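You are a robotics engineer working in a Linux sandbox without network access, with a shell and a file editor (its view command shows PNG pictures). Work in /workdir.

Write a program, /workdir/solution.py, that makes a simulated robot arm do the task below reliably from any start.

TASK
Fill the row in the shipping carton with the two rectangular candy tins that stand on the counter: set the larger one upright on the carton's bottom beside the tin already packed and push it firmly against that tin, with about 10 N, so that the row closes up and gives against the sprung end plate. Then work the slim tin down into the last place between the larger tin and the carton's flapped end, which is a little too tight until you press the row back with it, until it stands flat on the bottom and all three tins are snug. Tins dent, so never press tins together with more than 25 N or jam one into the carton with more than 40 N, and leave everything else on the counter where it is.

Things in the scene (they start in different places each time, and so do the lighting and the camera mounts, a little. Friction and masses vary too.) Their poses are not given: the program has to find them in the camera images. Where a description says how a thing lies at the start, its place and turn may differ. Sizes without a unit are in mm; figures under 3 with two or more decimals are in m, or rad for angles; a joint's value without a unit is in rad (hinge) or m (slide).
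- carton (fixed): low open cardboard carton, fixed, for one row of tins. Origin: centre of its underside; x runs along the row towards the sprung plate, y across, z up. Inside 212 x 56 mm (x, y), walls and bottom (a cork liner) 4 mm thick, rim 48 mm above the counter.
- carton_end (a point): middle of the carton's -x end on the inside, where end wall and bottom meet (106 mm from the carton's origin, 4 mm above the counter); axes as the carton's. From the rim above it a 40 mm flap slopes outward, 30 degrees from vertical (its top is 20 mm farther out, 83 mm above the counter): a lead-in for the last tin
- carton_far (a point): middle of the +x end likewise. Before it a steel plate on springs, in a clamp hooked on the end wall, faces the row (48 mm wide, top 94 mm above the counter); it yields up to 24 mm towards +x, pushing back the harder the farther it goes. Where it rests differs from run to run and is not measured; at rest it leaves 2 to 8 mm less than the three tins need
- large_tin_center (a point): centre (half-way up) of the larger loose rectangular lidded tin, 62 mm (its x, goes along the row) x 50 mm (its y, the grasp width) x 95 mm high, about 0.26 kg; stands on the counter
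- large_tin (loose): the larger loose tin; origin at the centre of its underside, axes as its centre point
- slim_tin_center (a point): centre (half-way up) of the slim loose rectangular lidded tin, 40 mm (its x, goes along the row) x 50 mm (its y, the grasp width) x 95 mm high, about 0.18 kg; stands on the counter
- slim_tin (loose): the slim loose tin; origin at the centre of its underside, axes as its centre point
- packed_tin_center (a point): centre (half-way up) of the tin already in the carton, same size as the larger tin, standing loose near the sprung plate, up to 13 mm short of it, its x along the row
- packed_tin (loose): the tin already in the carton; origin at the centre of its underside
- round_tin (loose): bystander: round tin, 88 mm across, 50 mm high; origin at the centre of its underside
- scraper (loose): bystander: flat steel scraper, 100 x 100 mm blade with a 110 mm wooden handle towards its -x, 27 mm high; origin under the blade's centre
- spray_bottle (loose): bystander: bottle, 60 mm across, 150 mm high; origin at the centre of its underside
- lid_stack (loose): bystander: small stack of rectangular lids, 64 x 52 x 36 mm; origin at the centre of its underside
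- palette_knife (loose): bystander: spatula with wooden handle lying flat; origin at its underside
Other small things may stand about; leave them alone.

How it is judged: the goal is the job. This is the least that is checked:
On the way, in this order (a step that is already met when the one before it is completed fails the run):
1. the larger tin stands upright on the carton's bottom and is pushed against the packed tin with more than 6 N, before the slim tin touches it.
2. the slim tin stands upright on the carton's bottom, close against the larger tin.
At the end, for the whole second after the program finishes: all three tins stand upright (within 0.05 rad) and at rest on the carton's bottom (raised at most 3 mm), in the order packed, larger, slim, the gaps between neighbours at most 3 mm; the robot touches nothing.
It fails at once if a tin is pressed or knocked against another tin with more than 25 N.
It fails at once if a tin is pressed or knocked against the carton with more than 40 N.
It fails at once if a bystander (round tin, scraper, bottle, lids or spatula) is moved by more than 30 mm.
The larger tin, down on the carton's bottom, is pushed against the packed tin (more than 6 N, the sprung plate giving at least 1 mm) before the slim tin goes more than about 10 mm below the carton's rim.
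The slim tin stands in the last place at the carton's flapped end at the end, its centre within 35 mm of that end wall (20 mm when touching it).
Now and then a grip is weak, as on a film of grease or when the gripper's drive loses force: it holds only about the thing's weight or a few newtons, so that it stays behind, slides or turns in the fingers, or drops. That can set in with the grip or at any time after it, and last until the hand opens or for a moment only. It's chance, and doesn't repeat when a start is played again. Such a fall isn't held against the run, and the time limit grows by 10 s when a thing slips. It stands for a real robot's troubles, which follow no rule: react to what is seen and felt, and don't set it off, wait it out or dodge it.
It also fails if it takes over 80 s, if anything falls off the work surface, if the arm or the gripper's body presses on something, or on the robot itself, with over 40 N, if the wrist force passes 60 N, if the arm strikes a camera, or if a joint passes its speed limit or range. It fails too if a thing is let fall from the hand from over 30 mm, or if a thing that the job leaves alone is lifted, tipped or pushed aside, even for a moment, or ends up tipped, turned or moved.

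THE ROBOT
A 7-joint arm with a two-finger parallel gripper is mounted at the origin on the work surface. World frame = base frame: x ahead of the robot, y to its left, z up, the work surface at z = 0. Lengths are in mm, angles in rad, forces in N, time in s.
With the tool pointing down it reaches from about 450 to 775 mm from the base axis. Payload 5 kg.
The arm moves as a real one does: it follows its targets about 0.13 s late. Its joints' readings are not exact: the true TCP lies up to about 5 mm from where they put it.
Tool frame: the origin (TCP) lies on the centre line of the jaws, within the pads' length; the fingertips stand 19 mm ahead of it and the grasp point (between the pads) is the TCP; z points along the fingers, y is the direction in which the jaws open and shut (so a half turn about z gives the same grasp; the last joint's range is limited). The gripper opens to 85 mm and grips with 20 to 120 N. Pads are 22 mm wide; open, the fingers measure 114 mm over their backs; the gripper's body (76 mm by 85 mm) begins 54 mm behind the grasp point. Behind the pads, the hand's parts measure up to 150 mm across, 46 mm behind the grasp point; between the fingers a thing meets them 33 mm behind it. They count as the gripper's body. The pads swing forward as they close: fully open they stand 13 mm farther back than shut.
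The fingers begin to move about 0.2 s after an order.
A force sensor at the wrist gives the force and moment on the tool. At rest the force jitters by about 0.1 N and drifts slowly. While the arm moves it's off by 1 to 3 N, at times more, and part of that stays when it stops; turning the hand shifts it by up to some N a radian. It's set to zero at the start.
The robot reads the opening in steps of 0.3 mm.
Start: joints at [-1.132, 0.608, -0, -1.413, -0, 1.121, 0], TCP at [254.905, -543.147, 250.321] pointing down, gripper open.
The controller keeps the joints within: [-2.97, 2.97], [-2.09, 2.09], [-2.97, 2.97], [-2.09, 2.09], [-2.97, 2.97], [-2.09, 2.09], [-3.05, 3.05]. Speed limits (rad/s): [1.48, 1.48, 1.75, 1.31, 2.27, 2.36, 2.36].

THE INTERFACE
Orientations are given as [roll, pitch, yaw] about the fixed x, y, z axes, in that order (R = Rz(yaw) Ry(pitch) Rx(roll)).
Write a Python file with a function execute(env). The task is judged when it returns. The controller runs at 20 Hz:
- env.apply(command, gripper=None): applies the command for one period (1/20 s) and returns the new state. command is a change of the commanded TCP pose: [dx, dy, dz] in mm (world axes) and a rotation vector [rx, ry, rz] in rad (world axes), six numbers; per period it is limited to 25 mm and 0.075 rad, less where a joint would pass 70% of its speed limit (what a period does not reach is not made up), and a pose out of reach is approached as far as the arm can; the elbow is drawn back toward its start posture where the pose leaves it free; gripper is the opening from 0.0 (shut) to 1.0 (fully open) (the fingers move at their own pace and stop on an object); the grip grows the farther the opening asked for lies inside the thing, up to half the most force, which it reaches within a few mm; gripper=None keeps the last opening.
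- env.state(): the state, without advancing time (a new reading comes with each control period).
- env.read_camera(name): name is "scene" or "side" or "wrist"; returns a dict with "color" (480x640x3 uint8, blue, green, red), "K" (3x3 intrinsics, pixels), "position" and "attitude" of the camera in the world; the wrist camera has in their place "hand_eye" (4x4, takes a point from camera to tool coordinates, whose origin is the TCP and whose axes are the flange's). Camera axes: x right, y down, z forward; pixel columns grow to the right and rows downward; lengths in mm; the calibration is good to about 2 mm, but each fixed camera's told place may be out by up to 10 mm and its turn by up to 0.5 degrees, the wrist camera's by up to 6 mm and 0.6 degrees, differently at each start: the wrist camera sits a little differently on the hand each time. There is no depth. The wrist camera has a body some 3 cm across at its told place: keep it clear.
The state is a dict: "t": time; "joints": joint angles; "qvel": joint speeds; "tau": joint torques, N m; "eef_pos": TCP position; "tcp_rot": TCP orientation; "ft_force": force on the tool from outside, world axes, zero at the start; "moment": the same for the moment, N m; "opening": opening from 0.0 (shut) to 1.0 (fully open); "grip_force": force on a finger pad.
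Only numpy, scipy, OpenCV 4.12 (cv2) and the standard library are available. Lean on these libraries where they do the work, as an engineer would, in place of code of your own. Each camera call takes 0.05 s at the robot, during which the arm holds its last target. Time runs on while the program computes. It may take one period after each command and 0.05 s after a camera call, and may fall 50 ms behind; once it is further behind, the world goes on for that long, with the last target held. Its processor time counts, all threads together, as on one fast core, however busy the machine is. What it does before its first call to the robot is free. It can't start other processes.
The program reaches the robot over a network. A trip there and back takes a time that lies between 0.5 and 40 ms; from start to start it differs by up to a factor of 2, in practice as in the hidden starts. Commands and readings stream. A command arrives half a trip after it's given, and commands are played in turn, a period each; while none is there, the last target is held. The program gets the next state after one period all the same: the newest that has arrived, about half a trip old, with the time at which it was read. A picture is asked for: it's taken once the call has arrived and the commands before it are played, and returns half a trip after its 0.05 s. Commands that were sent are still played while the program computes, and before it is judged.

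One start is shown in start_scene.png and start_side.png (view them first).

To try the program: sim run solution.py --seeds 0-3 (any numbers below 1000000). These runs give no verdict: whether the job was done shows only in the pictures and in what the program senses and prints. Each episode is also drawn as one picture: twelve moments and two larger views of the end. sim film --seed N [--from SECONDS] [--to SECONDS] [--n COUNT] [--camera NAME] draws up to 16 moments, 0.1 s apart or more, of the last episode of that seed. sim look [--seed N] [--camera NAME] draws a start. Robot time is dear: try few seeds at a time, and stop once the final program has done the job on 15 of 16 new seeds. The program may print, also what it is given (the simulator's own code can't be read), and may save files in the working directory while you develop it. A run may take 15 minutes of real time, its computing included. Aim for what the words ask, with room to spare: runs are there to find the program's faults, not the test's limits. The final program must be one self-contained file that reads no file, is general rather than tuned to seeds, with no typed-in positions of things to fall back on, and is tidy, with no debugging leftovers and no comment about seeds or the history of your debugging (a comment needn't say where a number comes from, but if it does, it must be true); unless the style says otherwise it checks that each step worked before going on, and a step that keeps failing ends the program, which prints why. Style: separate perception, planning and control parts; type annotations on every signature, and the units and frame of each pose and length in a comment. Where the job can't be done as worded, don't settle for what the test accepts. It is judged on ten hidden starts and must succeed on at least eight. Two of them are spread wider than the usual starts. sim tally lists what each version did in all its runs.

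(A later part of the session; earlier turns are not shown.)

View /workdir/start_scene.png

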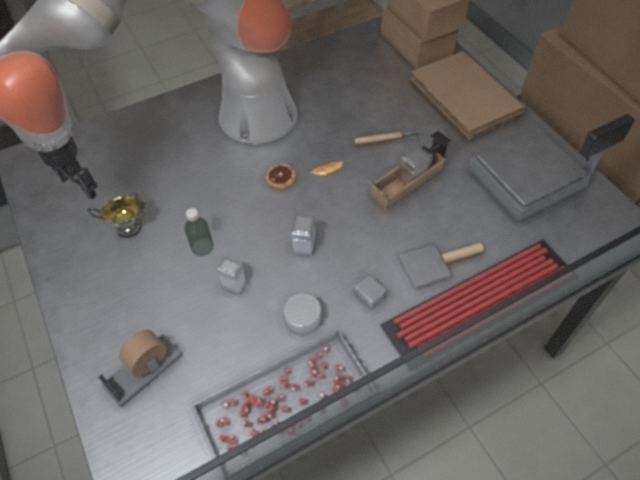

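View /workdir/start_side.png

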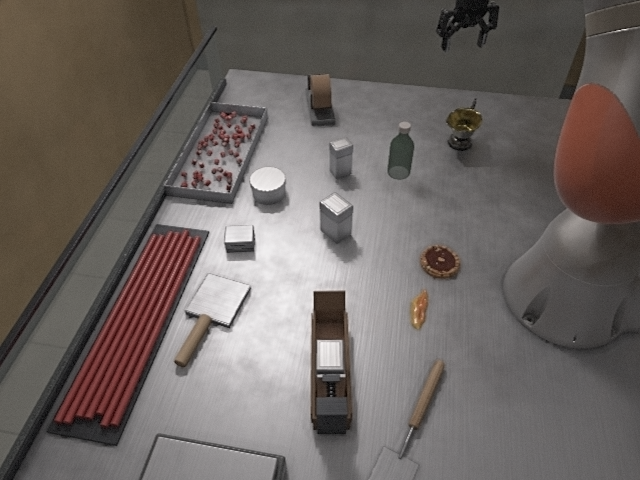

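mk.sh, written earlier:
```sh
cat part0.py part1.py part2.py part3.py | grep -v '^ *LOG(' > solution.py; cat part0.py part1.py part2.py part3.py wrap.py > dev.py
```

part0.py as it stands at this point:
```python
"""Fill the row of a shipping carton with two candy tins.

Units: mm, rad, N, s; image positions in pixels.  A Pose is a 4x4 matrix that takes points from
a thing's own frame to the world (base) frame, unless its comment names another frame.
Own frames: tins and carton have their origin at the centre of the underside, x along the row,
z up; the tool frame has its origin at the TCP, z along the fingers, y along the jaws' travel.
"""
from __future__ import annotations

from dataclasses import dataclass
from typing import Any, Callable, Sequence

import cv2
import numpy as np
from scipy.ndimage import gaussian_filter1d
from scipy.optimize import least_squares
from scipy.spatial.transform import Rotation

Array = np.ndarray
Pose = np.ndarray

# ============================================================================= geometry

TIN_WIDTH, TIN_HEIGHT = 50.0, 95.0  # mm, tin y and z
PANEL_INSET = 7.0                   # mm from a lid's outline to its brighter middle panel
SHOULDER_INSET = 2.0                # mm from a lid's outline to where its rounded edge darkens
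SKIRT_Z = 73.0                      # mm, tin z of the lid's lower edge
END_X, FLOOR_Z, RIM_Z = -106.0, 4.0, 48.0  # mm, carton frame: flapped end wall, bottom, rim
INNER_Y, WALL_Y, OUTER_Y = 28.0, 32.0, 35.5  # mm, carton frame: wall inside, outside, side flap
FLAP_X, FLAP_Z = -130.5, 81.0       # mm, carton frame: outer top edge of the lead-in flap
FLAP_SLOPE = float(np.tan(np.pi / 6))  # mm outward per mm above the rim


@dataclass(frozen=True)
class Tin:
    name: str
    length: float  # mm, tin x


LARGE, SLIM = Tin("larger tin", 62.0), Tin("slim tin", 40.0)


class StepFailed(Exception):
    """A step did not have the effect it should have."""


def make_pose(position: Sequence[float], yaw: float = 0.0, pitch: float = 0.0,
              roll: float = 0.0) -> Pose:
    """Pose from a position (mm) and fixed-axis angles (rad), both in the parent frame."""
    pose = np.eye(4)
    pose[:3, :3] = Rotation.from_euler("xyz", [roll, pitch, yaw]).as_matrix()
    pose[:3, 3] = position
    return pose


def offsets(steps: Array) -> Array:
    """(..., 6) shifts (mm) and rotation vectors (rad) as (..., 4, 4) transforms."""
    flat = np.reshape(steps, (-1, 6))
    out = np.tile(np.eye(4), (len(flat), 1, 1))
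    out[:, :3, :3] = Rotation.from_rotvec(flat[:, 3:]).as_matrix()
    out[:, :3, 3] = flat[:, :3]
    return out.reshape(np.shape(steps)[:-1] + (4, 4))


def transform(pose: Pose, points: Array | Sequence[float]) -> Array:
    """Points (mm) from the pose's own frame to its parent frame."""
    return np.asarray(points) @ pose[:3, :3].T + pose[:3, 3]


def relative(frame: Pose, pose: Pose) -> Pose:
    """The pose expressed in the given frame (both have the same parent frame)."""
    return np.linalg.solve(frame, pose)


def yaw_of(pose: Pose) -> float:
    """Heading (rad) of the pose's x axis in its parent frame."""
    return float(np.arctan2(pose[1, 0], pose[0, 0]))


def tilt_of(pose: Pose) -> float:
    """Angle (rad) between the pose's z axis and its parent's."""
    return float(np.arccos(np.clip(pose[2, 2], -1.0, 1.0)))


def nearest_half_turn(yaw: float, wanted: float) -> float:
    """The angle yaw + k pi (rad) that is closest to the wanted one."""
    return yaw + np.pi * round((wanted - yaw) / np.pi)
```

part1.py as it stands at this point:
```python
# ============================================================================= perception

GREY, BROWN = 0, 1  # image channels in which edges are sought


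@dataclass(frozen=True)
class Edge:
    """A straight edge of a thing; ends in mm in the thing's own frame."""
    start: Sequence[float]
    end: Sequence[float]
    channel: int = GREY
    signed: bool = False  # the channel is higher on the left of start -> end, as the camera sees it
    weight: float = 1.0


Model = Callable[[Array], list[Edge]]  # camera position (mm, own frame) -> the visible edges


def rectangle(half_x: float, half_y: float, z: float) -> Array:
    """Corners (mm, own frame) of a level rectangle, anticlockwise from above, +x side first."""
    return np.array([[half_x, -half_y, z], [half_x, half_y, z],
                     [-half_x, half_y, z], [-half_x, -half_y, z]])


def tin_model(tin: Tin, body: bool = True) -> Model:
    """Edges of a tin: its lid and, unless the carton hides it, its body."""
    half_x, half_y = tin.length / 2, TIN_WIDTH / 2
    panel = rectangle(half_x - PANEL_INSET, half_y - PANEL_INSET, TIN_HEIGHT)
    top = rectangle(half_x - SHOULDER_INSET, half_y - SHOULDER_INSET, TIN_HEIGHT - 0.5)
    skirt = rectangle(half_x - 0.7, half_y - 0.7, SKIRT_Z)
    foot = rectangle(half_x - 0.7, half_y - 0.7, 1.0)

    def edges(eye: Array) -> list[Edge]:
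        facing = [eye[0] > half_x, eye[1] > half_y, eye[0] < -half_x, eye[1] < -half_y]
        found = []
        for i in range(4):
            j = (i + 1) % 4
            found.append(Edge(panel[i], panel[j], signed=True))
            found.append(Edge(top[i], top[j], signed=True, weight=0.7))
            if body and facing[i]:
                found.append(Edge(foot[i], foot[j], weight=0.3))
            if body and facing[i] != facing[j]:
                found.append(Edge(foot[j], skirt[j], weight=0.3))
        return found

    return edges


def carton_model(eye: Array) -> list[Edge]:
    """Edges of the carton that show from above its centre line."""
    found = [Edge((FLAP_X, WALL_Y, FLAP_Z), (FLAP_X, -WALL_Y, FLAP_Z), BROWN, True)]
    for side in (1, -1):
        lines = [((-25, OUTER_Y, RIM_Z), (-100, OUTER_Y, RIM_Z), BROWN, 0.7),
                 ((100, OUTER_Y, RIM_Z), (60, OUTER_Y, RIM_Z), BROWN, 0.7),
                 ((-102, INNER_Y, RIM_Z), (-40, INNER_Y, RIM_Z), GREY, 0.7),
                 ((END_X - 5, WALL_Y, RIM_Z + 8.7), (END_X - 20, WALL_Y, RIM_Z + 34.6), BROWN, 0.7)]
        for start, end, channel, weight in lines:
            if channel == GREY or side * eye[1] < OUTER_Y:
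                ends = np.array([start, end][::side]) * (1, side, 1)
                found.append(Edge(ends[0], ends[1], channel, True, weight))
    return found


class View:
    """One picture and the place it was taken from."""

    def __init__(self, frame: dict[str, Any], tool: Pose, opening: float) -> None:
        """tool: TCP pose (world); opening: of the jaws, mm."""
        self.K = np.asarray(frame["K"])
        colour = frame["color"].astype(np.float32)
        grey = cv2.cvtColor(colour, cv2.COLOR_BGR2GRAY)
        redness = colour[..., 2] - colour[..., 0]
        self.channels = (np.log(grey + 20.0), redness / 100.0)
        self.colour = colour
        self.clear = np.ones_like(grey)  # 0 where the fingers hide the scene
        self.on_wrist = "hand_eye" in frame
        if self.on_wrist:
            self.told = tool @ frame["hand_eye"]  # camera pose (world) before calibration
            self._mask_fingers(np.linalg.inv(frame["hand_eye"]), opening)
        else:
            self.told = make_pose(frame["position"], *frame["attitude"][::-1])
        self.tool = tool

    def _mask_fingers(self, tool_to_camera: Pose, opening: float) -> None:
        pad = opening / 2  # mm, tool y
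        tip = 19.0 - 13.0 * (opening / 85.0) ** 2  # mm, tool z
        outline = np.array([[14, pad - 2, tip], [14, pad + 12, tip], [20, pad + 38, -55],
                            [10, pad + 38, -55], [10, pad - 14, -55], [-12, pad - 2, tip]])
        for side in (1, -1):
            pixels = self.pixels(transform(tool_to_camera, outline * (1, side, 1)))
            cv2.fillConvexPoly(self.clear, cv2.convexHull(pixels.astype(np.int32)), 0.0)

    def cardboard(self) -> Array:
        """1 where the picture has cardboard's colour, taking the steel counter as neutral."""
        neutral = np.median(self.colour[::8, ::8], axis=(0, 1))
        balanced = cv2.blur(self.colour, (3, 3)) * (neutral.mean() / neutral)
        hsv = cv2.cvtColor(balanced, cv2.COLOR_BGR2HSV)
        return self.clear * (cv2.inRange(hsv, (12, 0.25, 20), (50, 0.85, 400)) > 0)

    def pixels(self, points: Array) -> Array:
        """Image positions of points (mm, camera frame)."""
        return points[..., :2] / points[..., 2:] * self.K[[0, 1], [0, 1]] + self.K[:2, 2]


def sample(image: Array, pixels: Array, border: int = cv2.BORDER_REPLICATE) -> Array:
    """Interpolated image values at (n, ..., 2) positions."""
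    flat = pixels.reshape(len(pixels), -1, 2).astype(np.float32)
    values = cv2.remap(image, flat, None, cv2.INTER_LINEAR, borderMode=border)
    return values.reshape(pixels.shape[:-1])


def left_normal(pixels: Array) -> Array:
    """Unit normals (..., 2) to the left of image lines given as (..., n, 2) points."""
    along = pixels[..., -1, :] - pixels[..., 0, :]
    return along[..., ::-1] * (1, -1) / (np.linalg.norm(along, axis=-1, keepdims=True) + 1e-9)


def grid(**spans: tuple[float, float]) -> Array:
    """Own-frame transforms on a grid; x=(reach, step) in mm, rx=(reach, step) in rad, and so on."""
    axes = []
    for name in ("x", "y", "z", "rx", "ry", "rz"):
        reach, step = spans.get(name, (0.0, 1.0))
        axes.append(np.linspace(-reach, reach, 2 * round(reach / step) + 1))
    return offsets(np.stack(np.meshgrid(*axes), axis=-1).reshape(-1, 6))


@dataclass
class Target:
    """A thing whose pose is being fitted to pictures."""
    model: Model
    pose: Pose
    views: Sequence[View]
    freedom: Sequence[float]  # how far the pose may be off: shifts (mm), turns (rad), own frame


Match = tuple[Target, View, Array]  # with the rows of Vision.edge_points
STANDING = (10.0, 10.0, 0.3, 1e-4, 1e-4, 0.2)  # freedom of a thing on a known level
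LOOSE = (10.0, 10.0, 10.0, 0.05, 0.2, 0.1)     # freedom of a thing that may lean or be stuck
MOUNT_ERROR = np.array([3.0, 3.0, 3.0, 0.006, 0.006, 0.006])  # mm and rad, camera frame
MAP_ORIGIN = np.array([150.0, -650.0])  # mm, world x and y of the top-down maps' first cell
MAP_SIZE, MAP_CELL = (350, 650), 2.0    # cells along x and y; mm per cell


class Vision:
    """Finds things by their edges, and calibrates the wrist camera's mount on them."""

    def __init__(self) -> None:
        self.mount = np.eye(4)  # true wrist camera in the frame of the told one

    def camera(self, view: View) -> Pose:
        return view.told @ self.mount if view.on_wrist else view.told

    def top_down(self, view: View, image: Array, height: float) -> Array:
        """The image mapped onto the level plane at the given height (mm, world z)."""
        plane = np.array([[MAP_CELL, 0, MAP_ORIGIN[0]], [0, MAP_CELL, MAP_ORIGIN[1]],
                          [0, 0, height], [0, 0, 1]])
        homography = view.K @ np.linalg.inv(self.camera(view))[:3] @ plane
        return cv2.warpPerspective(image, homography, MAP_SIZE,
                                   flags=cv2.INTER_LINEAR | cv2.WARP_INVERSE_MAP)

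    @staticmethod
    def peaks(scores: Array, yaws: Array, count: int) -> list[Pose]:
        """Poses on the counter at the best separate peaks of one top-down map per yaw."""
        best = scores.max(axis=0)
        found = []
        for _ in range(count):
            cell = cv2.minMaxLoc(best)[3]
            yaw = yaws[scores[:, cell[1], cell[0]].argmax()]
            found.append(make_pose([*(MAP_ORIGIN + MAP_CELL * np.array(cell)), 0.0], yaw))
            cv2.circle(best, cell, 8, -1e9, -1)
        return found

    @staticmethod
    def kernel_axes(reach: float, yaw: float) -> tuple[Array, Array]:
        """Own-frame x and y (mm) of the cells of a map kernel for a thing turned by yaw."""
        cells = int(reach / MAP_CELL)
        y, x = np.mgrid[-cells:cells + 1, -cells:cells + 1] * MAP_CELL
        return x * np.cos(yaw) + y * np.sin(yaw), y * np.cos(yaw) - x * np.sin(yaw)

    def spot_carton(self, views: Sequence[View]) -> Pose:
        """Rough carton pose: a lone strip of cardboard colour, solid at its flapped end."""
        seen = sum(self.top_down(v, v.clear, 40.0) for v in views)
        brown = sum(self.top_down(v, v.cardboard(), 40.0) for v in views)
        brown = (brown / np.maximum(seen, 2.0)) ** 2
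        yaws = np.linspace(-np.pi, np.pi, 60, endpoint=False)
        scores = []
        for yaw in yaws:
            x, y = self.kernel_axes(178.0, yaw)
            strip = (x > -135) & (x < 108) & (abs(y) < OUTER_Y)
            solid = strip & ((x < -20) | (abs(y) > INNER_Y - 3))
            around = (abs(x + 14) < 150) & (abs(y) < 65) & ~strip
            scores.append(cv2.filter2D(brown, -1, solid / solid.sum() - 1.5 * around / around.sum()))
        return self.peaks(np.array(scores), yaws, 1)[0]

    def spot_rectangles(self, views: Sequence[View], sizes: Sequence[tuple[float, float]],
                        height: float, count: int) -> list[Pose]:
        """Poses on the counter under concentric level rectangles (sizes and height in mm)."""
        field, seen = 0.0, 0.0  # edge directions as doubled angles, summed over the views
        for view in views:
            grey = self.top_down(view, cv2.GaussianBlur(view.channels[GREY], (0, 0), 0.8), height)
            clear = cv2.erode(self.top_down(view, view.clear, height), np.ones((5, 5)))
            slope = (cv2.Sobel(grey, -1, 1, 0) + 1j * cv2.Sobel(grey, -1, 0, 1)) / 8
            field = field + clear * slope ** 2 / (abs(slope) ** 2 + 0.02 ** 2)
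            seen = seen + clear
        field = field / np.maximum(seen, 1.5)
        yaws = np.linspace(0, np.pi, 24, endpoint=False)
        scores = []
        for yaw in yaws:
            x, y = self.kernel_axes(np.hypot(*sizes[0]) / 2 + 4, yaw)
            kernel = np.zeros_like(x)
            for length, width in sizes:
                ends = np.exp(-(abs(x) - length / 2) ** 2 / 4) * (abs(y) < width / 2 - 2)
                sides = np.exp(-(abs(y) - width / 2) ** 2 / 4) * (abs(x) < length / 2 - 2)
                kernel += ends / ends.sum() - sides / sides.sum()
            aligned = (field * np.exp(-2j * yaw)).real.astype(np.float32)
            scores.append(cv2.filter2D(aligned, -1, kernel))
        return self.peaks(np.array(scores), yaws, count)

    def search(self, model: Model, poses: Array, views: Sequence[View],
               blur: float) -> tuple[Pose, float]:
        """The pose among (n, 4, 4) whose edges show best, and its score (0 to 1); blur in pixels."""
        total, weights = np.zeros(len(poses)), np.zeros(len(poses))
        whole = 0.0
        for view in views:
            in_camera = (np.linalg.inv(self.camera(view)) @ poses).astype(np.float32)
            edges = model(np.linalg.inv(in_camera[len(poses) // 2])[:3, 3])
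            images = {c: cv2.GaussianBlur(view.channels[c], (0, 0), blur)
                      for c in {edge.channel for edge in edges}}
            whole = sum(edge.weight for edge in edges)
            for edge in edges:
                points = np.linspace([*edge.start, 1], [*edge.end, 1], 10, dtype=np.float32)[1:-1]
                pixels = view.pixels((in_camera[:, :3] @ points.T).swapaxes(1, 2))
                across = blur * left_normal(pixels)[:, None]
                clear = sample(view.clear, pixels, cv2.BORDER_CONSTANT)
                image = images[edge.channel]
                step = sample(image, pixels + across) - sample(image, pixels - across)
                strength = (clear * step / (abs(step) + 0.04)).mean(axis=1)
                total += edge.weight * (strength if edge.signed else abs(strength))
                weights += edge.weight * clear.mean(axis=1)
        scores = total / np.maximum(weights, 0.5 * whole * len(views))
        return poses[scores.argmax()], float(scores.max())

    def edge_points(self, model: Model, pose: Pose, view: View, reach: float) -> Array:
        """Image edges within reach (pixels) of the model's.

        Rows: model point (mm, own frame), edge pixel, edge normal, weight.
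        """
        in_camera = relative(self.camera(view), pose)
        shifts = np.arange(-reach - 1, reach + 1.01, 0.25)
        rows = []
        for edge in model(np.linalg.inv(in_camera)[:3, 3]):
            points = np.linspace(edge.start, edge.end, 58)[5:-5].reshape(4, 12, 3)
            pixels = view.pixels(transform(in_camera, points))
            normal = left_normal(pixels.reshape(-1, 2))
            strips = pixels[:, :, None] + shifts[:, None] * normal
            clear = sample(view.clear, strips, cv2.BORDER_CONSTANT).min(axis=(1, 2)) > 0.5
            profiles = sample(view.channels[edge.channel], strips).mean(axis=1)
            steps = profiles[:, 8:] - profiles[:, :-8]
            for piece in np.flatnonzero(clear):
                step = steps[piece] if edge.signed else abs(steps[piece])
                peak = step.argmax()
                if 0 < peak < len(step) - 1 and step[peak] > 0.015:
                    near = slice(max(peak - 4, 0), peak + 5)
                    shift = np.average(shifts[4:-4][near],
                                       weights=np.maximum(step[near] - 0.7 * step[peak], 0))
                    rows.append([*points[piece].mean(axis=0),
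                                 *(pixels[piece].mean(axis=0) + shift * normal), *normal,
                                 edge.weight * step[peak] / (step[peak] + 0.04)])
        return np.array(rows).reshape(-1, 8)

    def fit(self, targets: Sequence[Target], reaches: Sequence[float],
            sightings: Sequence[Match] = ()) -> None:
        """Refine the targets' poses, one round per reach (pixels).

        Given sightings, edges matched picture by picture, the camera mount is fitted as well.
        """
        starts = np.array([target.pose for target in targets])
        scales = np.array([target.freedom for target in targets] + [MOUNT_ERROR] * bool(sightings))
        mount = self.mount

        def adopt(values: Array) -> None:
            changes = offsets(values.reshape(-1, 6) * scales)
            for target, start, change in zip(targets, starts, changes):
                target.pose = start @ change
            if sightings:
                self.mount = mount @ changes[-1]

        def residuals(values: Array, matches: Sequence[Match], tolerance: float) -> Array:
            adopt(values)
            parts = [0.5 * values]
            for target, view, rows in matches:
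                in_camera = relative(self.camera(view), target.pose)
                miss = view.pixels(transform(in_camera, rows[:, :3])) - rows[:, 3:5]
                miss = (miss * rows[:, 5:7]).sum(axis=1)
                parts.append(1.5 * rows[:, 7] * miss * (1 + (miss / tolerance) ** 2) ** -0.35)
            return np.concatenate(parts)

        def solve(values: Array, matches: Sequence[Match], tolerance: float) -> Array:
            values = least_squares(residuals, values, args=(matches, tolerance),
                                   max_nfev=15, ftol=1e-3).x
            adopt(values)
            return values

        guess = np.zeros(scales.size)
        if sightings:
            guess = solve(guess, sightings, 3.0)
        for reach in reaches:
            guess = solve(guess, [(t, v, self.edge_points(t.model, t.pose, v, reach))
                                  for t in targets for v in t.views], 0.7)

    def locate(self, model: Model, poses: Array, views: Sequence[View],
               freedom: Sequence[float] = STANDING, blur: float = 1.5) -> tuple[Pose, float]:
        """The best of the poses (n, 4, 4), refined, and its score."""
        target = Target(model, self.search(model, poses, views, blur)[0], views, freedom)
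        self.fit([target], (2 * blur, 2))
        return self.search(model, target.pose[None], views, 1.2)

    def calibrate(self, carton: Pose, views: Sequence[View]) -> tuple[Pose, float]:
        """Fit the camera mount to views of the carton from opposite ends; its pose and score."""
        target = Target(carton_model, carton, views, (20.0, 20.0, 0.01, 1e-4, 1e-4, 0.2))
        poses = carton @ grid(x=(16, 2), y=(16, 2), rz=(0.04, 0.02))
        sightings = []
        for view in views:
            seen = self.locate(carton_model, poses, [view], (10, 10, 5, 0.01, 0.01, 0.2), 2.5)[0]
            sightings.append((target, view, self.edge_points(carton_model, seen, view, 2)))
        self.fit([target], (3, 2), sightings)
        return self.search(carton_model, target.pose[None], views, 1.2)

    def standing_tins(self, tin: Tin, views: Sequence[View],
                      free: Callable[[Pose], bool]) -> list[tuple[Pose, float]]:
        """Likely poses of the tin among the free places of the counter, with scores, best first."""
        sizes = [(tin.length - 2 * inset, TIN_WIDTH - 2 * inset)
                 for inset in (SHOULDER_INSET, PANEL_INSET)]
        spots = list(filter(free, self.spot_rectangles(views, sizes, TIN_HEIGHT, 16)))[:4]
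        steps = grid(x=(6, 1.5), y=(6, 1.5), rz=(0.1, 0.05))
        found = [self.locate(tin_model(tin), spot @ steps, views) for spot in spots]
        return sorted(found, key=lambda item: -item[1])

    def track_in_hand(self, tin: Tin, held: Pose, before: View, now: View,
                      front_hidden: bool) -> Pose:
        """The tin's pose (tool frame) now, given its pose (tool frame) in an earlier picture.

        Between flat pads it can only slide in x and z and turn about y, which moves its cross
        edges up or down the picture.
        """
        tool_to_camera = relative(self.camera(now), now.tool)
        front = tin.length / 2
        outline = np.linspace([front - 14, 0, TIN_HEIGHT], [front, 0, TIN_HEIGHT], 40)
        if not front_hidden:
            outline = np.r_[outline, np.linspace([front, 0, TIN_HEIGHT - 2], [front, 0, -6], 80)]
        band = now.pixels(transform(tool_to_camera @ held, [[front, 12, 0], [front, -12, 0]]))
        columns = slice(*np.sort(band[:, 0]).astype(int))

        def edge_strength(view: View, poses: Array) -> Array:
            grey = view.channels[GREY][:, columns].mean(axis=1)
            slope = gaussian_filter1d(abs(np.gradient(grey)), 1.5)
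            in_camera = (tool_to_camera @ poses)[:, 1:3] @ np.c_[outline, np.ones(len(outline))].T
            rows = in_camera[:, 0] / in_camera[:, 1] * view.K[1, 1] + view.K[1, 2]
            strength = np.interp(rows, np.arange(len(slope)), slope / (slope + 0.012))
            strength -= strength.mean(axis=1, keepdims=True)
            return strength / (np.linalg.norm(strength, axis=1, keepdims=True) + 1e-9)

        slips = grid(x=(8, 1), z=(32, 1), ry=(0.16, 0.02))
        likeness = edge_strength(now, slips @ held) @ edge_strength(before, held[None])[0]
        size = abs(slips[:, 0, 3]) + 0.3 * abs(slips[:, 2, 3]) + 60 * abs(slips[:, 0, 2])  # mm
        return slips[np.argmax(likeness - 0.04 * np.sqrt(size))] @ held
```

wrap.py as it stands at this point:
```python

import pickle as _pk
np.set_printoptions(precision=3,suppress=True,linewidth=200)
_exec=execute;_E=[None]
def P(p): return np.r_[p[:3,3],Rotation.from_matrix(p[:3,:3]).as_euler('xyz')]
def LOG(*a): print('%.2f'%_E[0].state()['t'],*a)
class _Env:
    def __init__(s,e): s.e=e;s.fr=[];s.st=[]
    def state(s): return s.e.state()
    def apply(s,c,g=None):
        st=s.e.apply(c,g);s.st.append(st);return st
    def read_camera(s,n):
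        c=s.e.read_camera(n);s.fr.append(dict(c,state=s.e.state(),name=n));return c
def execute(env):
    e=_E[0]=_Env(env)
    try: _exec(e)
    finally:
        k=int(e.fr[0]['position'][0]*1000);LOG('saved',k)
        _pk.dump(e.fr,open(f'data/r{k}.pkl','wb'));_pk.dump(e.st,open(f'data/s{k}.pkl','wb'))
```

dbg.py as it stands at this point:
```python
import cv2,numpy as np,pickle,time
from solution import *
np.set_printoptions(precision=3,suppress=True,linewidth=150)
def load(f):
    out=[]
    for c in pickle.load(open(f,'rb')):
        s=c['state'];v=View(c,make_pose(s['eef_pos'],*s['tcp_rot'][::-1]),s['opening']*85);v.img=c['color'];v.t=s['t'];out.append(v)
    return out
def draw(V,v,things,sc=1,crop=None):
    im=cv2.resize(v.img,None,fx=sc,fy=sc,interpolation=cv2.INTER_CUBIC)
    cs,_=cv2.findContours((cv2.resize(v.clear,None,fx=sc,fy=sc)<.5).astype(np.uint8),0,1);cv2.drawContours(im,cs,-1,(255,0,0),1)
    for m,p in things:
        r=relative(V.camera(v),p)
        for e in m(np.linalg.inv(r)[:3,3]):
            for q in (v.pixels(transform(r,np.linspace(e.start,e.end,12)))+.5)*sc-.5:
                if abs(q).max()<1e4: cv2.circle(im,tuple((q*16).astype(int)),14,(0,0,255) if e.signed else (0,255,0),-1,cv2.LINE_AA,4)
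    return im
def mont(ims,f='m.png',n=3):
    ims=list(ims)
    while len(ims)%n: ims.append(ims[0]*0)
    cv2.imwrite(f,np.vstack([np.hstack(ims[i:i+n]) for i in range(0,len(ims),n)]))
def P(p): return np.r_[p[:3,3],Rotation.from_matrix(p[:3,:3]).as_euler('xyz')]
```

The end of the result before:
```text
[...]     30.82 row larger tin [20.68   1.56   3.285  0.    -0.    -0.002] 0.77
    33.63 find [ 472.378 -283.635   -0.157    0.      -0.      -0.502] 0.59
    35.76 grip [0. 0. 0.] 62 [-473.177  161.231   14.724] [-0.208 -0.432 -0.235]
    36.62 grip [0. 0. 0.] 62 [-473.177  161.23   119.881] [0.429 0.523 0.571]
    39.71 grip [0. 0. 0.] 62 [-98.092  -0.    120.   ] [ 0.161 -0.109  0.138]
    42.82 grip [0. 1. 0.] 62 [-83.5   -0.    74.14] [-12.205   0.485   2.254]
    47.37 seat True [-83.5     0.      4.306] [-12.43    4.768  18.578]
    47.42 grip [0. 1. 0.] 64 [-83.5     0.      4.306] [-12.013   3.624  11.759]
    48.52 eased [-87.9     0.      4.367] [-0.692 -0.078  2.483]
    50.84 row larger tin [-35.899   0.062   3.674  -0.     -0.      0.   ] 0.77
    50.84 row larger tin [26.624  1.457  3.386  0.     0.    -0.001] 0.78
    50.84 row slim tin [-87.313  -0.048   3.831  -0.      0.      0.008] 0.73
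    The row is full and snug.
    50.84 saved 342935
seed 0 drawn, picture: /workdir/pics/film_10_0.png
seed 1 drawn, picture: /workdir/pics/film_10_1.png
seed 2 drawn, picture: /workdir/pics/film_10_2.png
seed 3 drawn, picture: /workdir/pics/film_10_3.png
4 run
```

```bash
cd /workdir; ls -lt data | head; sim film --seed 2 --from 41.5 --to 62 --n 16 --camera wrist; python3 -c "
from dbg import *
vs=load('data/r360537.pkl');print([round(v.t,1) for v in vs]);mont([v.img for v in vs[16:]],n=4)
"
```

```text
total 102364
-rw-r--r-- 1 agent agent   496904 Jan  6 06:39 s342935.pkl
-rw-r--r-- 1 agent agent 22139106 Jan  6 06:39 r342935.pkl
-rw-r--r-- 1 agent agent   487979 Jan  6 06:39 s363157.pkl
-rw-r--r-- 1 agent agent 22139106 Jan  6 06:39 r363157.pkl
-rw-r--r-- 1 agent agent   484304 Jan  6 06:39 s363478.pkl
-rw-r--r-- 1 agent agent 22139106 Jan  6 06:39 r363478.pkl
-rw-r--r-- 1 agent agent  9224720 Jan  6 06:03 p3.pkl
-rw-r--r-- 1 agent agent  9224720 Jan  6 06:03 p2.pkl
-rw-r--r-- 1 agent agent  9224720 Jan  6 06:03 p1.pkl
picture: /workdir/pics/part_1_2.png
Traceback (most recent call last):
  File "<string>", line 3, in <module>
    vs=load('data/r360537.pkl');print([round(v.t,1) for v in vs]);mont([v.img for v in vs[16:]],n=4)
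  File "/workdir/dbg.py", line 6, in load
    for c in pickle.load(open(f,'rb')):
                         ~~~~^^^^^^^^
FileNotFoundError: [Errno 2] No such file or directory: 'data/r360537.pkl'
```

View /workdir/pics/part_1_2.png

```bash
cd /workdir; sim film --seed 2 --from 39.2 --to 42.3 --n 4 --camera wrist; python3 -c "
from dbg import *
ims=[]
for k in (342935,363157,363478):
  vs=load(f'data/r{k}.pkl');ims+=[cv2.resize(v.img[200:,130:390],None,fx=1.2,fy=1.2) for v in vs[10:15]+vs[14:15]+vs[17:23]]
mont(ims,n=6)
"
```

View /workdir/pics/part_2_2.png

View /workdir/m.png

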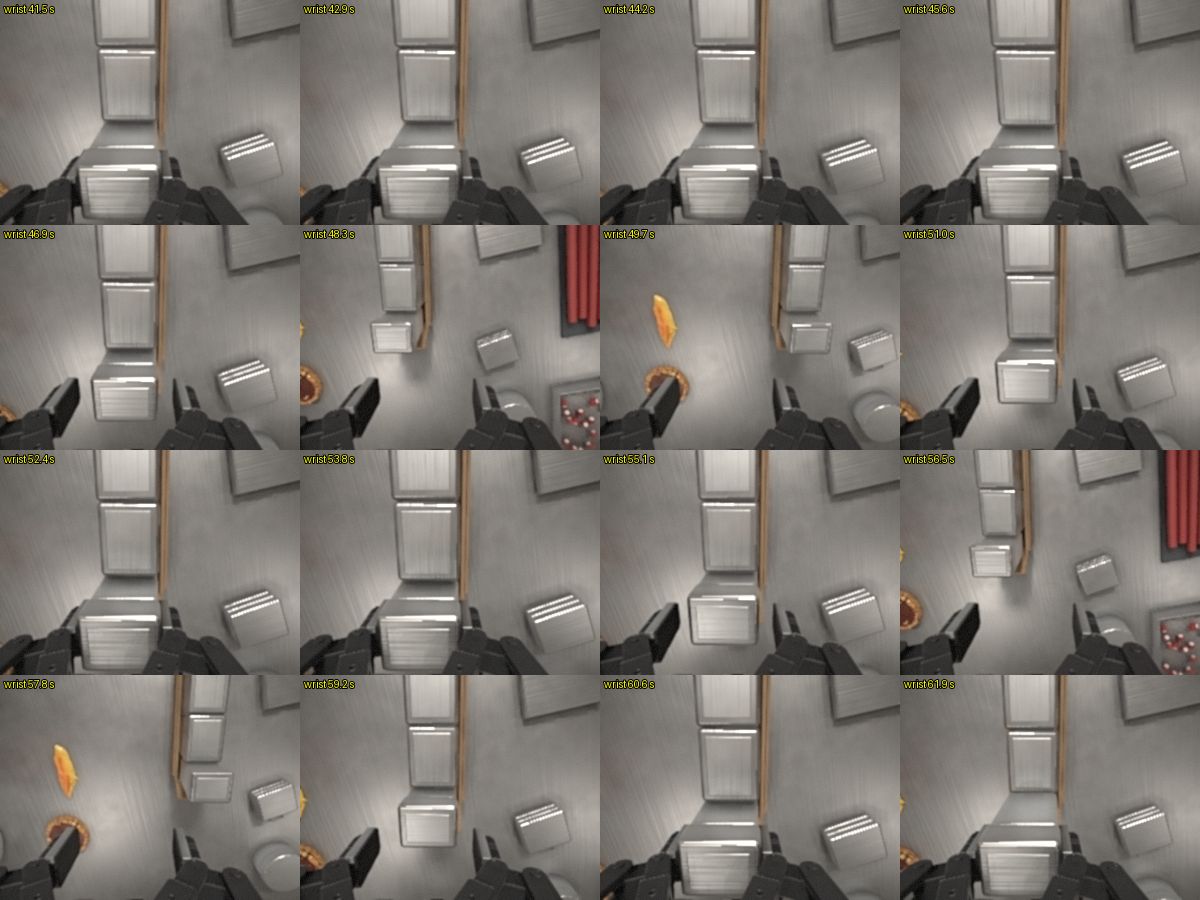

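```text
picture: /workdir/pics/part_2_2.png
```

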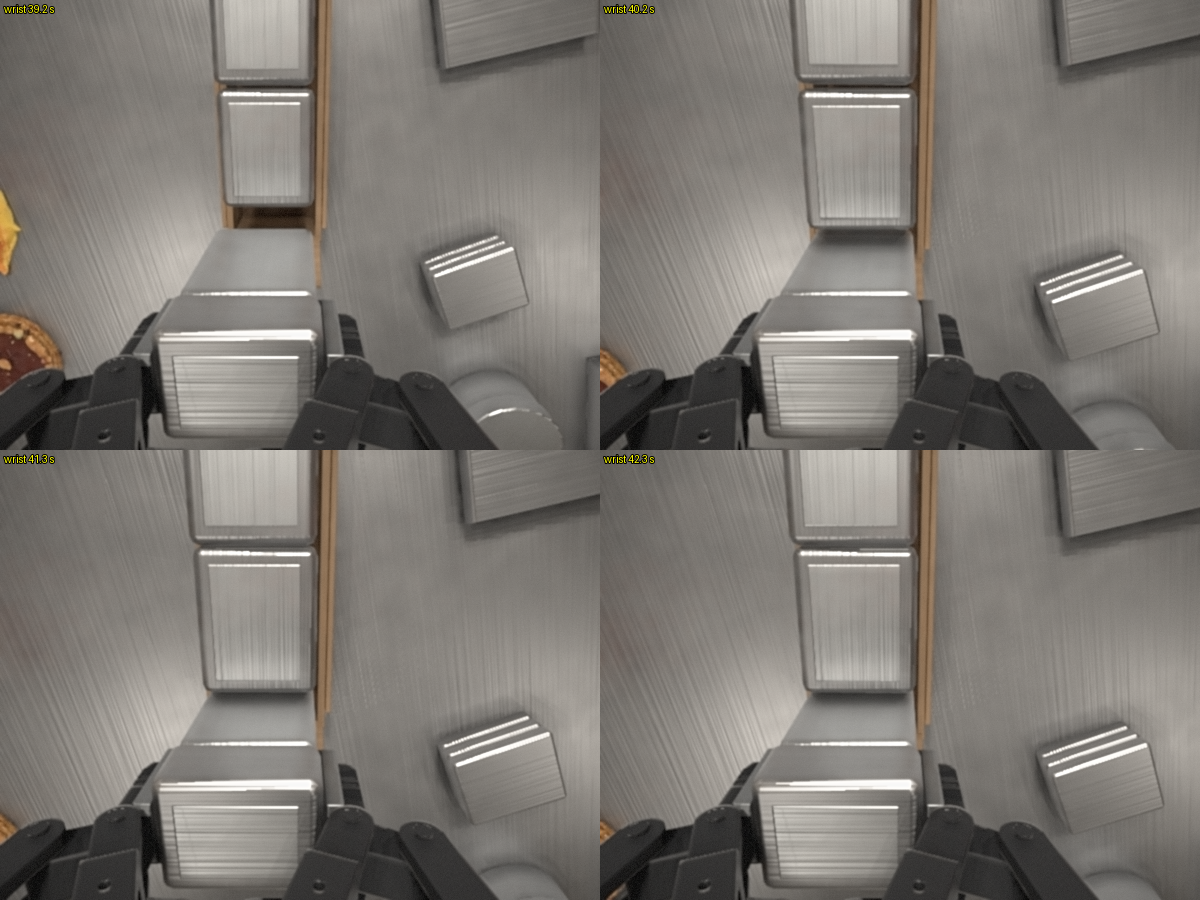

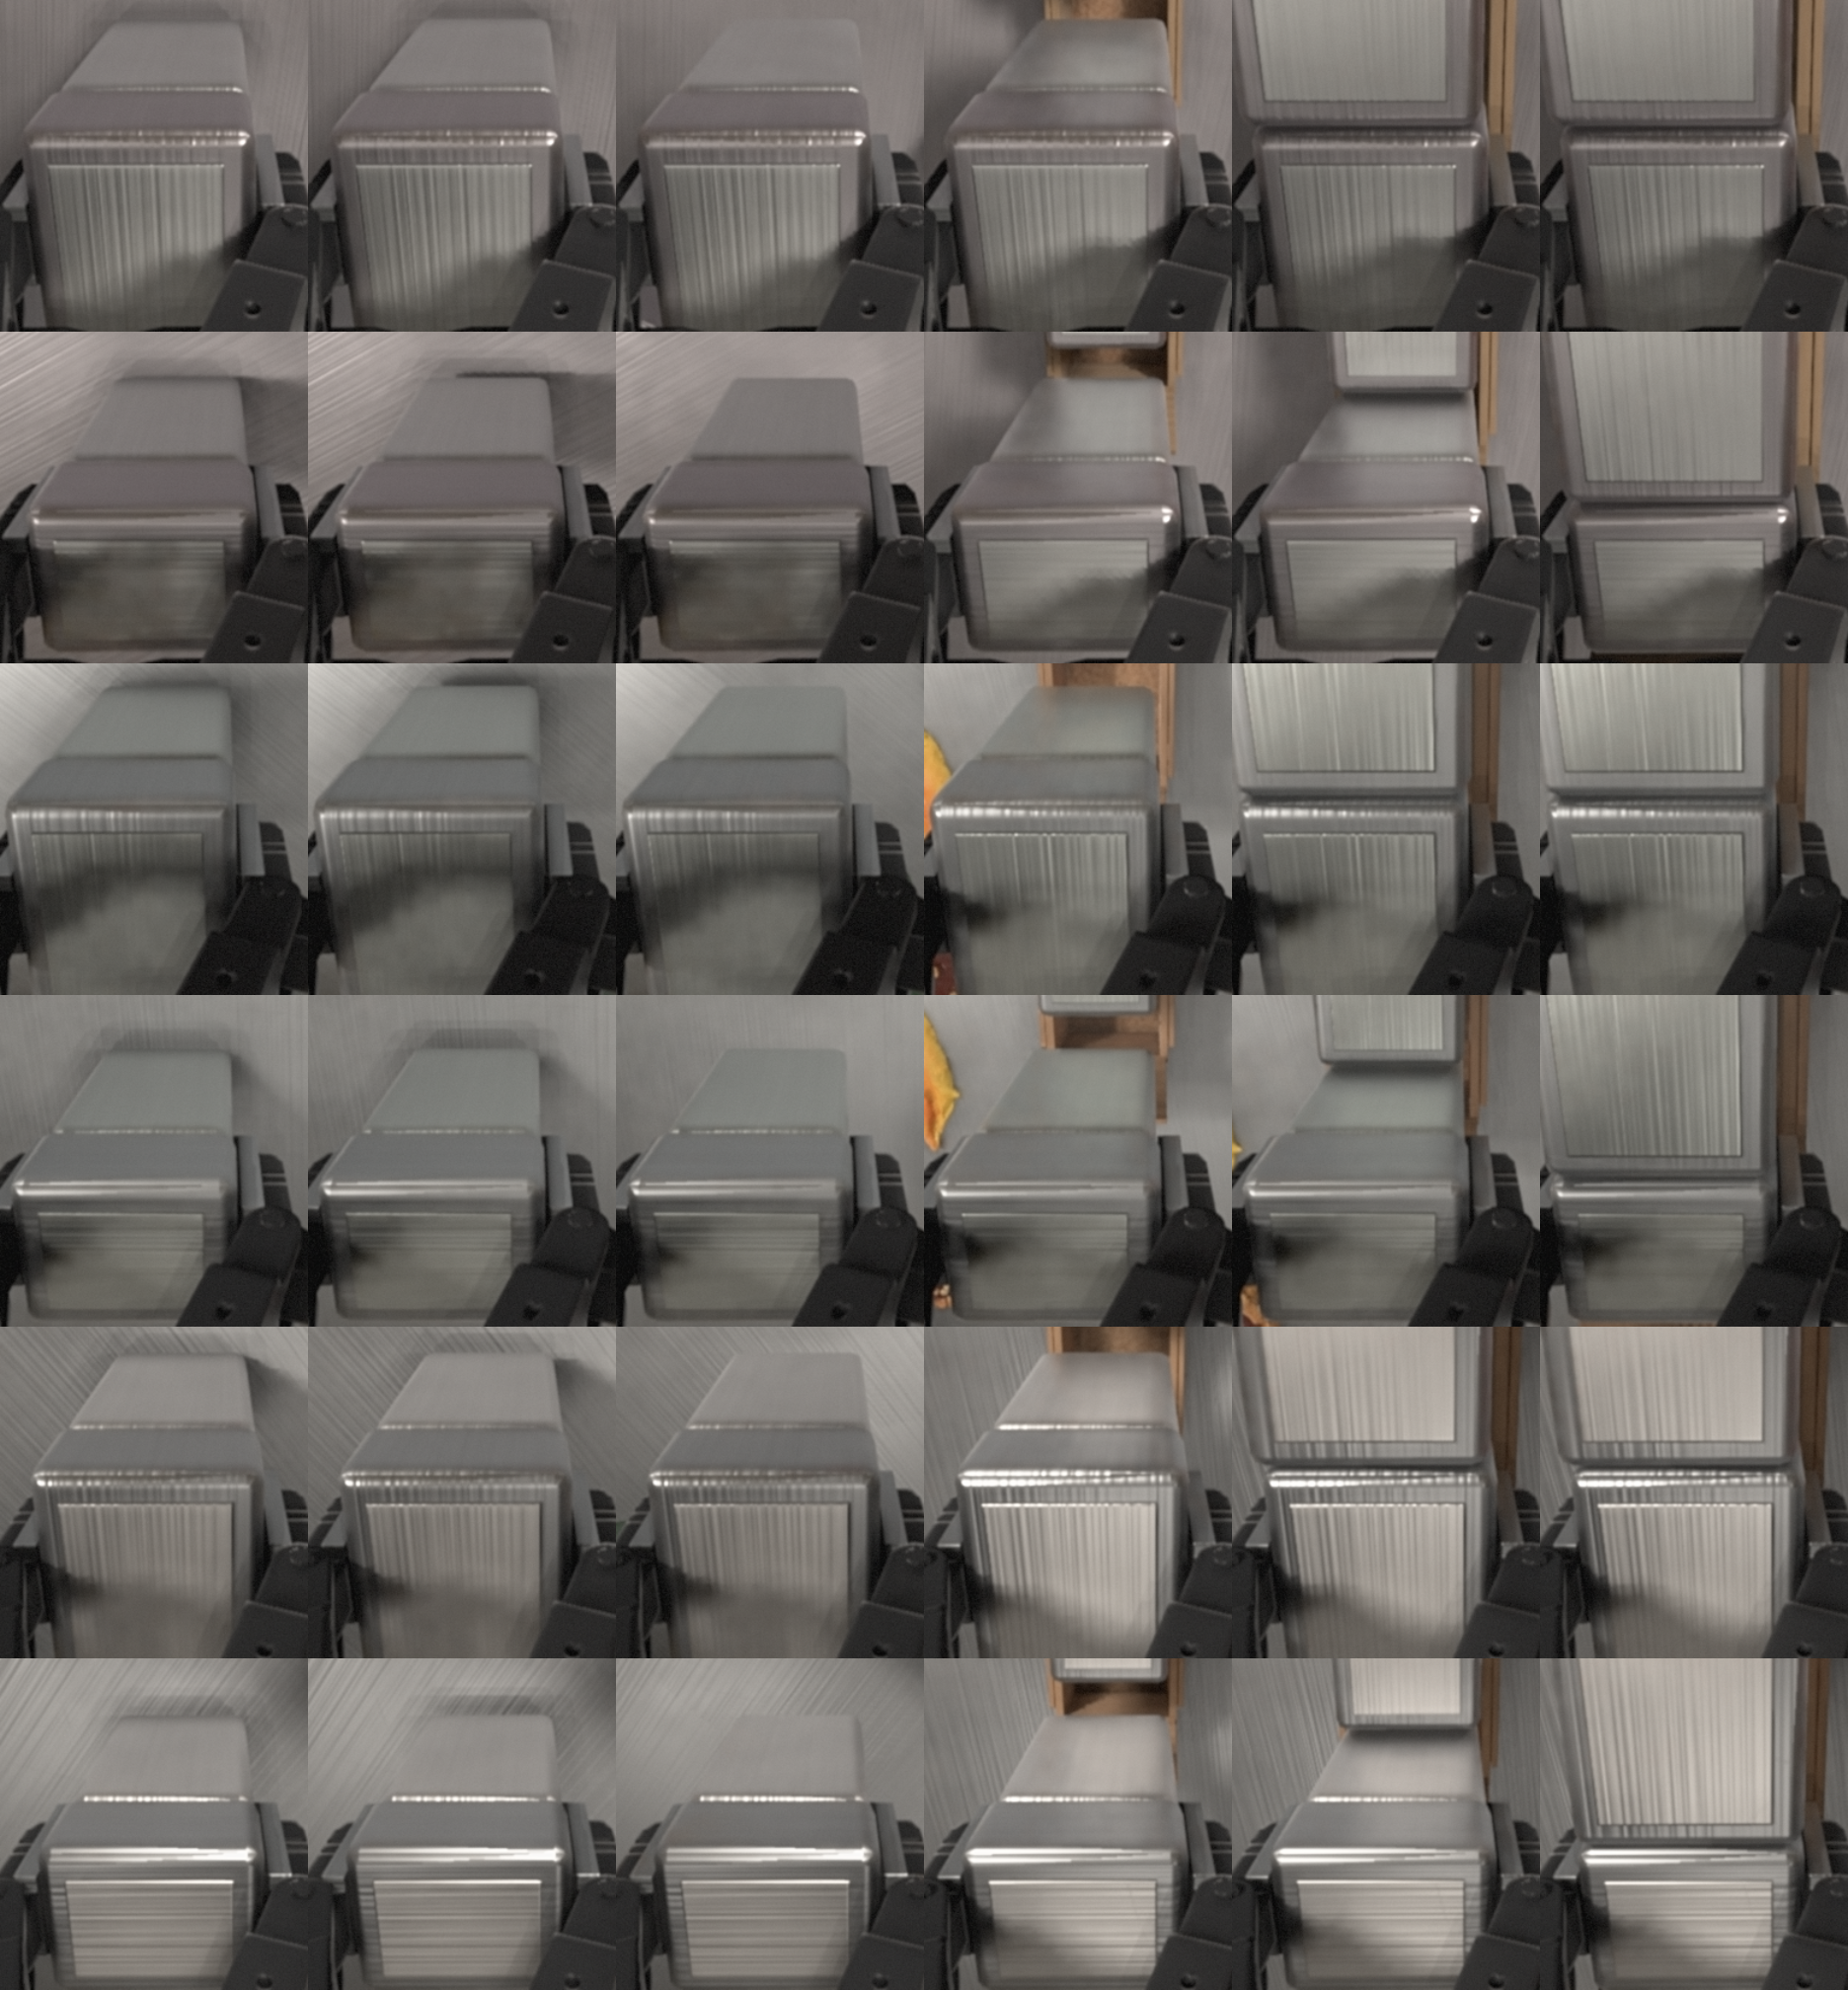

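```bash
cd /workdir; python3 - <<'E'
s=open('part0.py').read()
s=s.replace("-130.5, 81.0","-129.5, 80.6")
open('part0.py','w').write(s)
s=open('part1.py').read()
s=s[:s.index("    def track_in_hand")]+'''    def slide_in_hand(self, tin: Tin, held: Pose, before: View, now: View, lid_only: bool) -> float:
        """How far (mm, tool z) a tin seems to have slid since it was at held (tool frame).

        Any other shift between flat pads moves the lid's cross edges along the picture too, and
        so also shows as a slide.
        """
        in_camera = relative(self.camera(now), now.tool) @ held
        front = tin.length / 2
        outline = np.linspace([front - PANEL_INSET - 5, 0, TIN_HEIGHT], [front, 0, TIN_HEIGHT], 40)
        if not lid_only:
            outline = np.r_[outline, np.linspace([front, 0, TIN_HEIGHT], [front, 0, SKIRT_Z - 12], 50)]
        slides = np.arange(-30.0, 38.0, 0.25)
        rows = now.pixels(transform(in_camera, outline - slides[:, None, None] * [0, 0, 1]))[..., 1]
        band = now.pixels(transform(in_camera, [[front, 12, SKIRT_Z], [front, -14, SKIRT_Z]]))
        columns = slice(*np.sort(band[:, 0]).astype(int))

        def edge_pattern(view: View) -> Array:
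            slope = abs(np.gradient(view.channels[GREY][:, columns].mean(axis=1)))
            strength = np.interp(rows, np.arange(len(slope)), np.sqrt(gaussian_filter1d(slope, 1.5)))
            strength -= strength.mean(axis=1, keepdims=True)
            return strength / (np.linalg.norm(strength, axis=1, keepdims=True) + 0.05)

        likeness = edge_pattern(now) @ edge_pattern(before)[slides == 0][0]
        LOG('   like',slides[likeness.argmax()],likeness.max().round(2),likeness[abs(slides)>2].max().round(2))
        return float(slides[np.argmax(likeness + 0.1 * (abs(slides) <= 1))])


'''
open('part1.py','w').write(s)
s=open('wrap.py').read()
s=s[:s.index("class _Env")]+'''class _Env:
    def __init__(s,e): s.e=e;s.f=None
    def state(s): return s.e.state()
    def apply(s,c,g=None):
        st=s.e.apply(c,g);_pk.dump(st,s.f);s.f.flush();return st
    def read_camera(s,n):
        c=s.e.read_camera(n)
        if s.f is None:
            k=int(c['position'][0]*1000);LOG('file',k);s.f=open(f'data/e{k}.pkl','wb')
        _pk.dump(dict(c,state=s.e.state(),name=n),s.f);return c
def execute(env):
    e=_E[0]=_Env(env);_exec(e);e.f.close()
'''
open('wrap.py','w').write(s)
s=open('dbg.py').read()
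s=s.replace("def load(f):","""def items(f):
    o=[];h=open(f,'rb')
    try:
        while 1: o.append(pickle.load(h))
    except Exception: pass
    return o[0] if isinstance(o[0],list) else o
def states(f): return [c for c in items(f) if 'color' not in c]
def load(f):""").replace("for c in pickle.load(open(f,'rb')):","for c in [c for c in items(f) if 'color' in c]:")
s+='''
def setup(vs):
    V=Vision();sweep=vs[1:6];r=V.spot_carton(vs[:6])
    n=sorted(sweep, key=lambda v: np.linalg.norm((v.tool - r)[:2, 3]))[:2]
    r=V.locate(carton_model,r@grid(x=(21, 3), y=(12, 3), rz=(0.1, 0.025)),n,blur=2.0)[0]
    return V,V.calibrate(r,vs[6:9]+n)[0]
'''
open('dbg.py','w').write(s)
E
sh mk.sh; cat > t7.py <<'E'
from dbg import *
for k in (342935,363157,363478):
    vs=load(f'data/r{k}.pkl');V,c=setup(vs);print(k,P(V.mount))
    for tin,a,b in((LARGE,10,15),(SLIM,17,23)):
        print([V.slide_in_hand(tin,HELD,vs[i-1],vs[i],i>a+3) for i in range(a+1,b)],[V.slide_in_hand(tin,HELD,vs[a],vs[i],i>a+3) for i in range(a+1,b)])
        v=vs[a-1];g=make_pose([*v.tool[:2,3],0],yaw_of(v.tool));G=grid(x=(9,1),y=(9,1),rz=(.09,.03))
        p,s=V.search(tin_model(tin),g@G,[v],1.5);far=np.linalg.norm((g@G-p)[:,:2,3],axis=1)>3
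        print(' close',round(s,2),'second',round(V.search(tin_model(tin),(g@G)[far],[v],1.5)[1],2),'other',[round(V.locate(tin_model(LARGE if tin is SLIM else SLIM),g@make_pose([0,0,0],y)@G,[v])[1],2) for y in(0,np.pi/2)],'off',[round(V.locate(tin_model(tin),g@make_pose([x,y,0])@G,[v])[1],2) for x,y in((16,0),(0,16),(-20,0),(0,-20),(60,60),(0,90))])
    st=states(f'data/s{k}.pkl');t0=vs[21].t;f0=[s for s in st if s['t']<vs[20].t][-1]['ft_force']
    print(np.array([np.r_[s['eef_pos'][2]-71,c[:3,:3].T@(s['ft_force']-f0)] for s in st if t0<s['t']<vs[22].t+1.5])[::7].T.round(1))
E
python3 t7.py
```

```text
342935 [-0.747 -0.003  4.085  0.003  0.003  0.001]
[0.0, 0.0, 0.0, 0.0] [0.0, 0.0, 0.0, 0.0]
 close 0.67 second 0.49 other [0.5, 0.38] off [0.3, 0.35, 0.23, 0.19, 0.09, 0.12]
[0.0, 0.0, 0.5, 0.25, -0.25] [0.0, 0.0, 0.75, 0.75, 0.25]
 close 0.61 second 0.47 other [0.33, 0.34] off [0.48, 0.15, 0.23, 0.16, 0.05, 0.04]
[[ 74.2  62.4  50.4  49.   47.8  46.6  45.4  39.1  26.6  14.    7.7   6.4   5.1   4.5   4.5   4.5   4.5   4.5]
 [-12.3 -12.9 -12.2 -12.2 -12.3 -12.2 -12.4 -12.5 -12.8 -12.5 -12.  -12.6 -12.5 -12.   -6.2  -5.2  -0.9   0.3]
 [  0.8  -0.1  -0.    0.4   0.1   0.3   0.5  -0.2   0.2   0.1  -0.1  -0.1  -0.2   2.4   0.2   0.2  -0.1  -0.1]
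 [  2.2   2.9   2.2   2.1   2.1   2.1   2.    2.4   2.6   2.    2.2   2.5   2.1   7.9   2.7   2.    2.3   1.4]]
363157 [ 3.496 -2.297  2.27   0.002  0.002  0.003]
[0.0, 0.0, 0.25, -0.25] [0.0, 0.0, 0.5, 0.0]
 close 0.55 second 0.5 other [0.49, 0.36] off [0.5, 0.16, 0.27, 0.21, 0.11, 0.17]
[0.0, 0.0, 0.0, 0.0, -0.5] [0.0, 0.0, 0.25, 0.25, -0.25]
 close 0.56 second 0.44 other [0.36, 0.3] off [0.35, 0.23, 0.31, 0.19, 0.04, 0.05]
[[ 71.3  57.7  49.8  48.6  47.4  46.2  44.4  35.8  22.6  11.2   7.2   5.9   4.7   3.5   3.3   3.3   3.3   3.3]
 [ -9.6  -9.8 -10.2  -9.9  -9.7 -10.  -10.1  -9.7 -10.8  -9.8  -9.9 -10.2 -10.  -10.1  -6.9  -5.5  -4.4   3.6]
 [ -0.2   0.4   0.4   0.8   0.5  -0.3  -0.    0.   -0.3   0.5  -0.1   0.3   0.7   0.6   2.2  -0.   -0.2   0.8]
 [  1.8   1.3   1.5   1.4   1.5   1.3   2.2   1.5   1.7   1.6   1.8   1.6   1.6   1.9   6.7   1.2   1.8   0.2]]
363478 [-3.164 -3.17   1.873  0.002  0.008  0.004]
[0.0, 0.0, 0.25, 0.0] [0.0, 0.0, 0.25, 0.0]
 close 0.62 second 0.5 other [0.49, 0.37] off [0.27, 0.22, 0.26, 0.23, 0.07, 0.07]
[0.0, 0.0, 0.0, 0.0, -0.5] [0.0, 0.0, 0.0, 0.0, -0.5]
 close 0.69 second 0.5 other [0.39, 0.29] off [0.28, 0.19, 0.24, 0.23, 0.02, 0.05]
[[ 74.8  62.6  50.3  48.9  47.7  46.5  45.3  39.   26.5  13.9   7.6   6.3   5.    4.    4.1   4.1   4.2   4.2]
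 [-12.4 -12.7 -12.5 -12.3 -12.2 -12.4 -12.9 -12.1 -12.5 -13.  -13.  -12.5 -12.6 -14.7  -7.2  -6.4   2.4   0.2]
 [ -0.5  -0.2  -0.1   0.1   0.3   0.6   0.1   0.3   0.    0.3   0.4   0.3   0.1   4.2   0.8   0.7   0.8  -0.1]
 [  2.3   1.8   2.    2.3   1.9   2.4   2.1   1.7   2.    1.9   1.8   2.2   2.2  20.6   2.9   2.2   0.2   2.3]]
```

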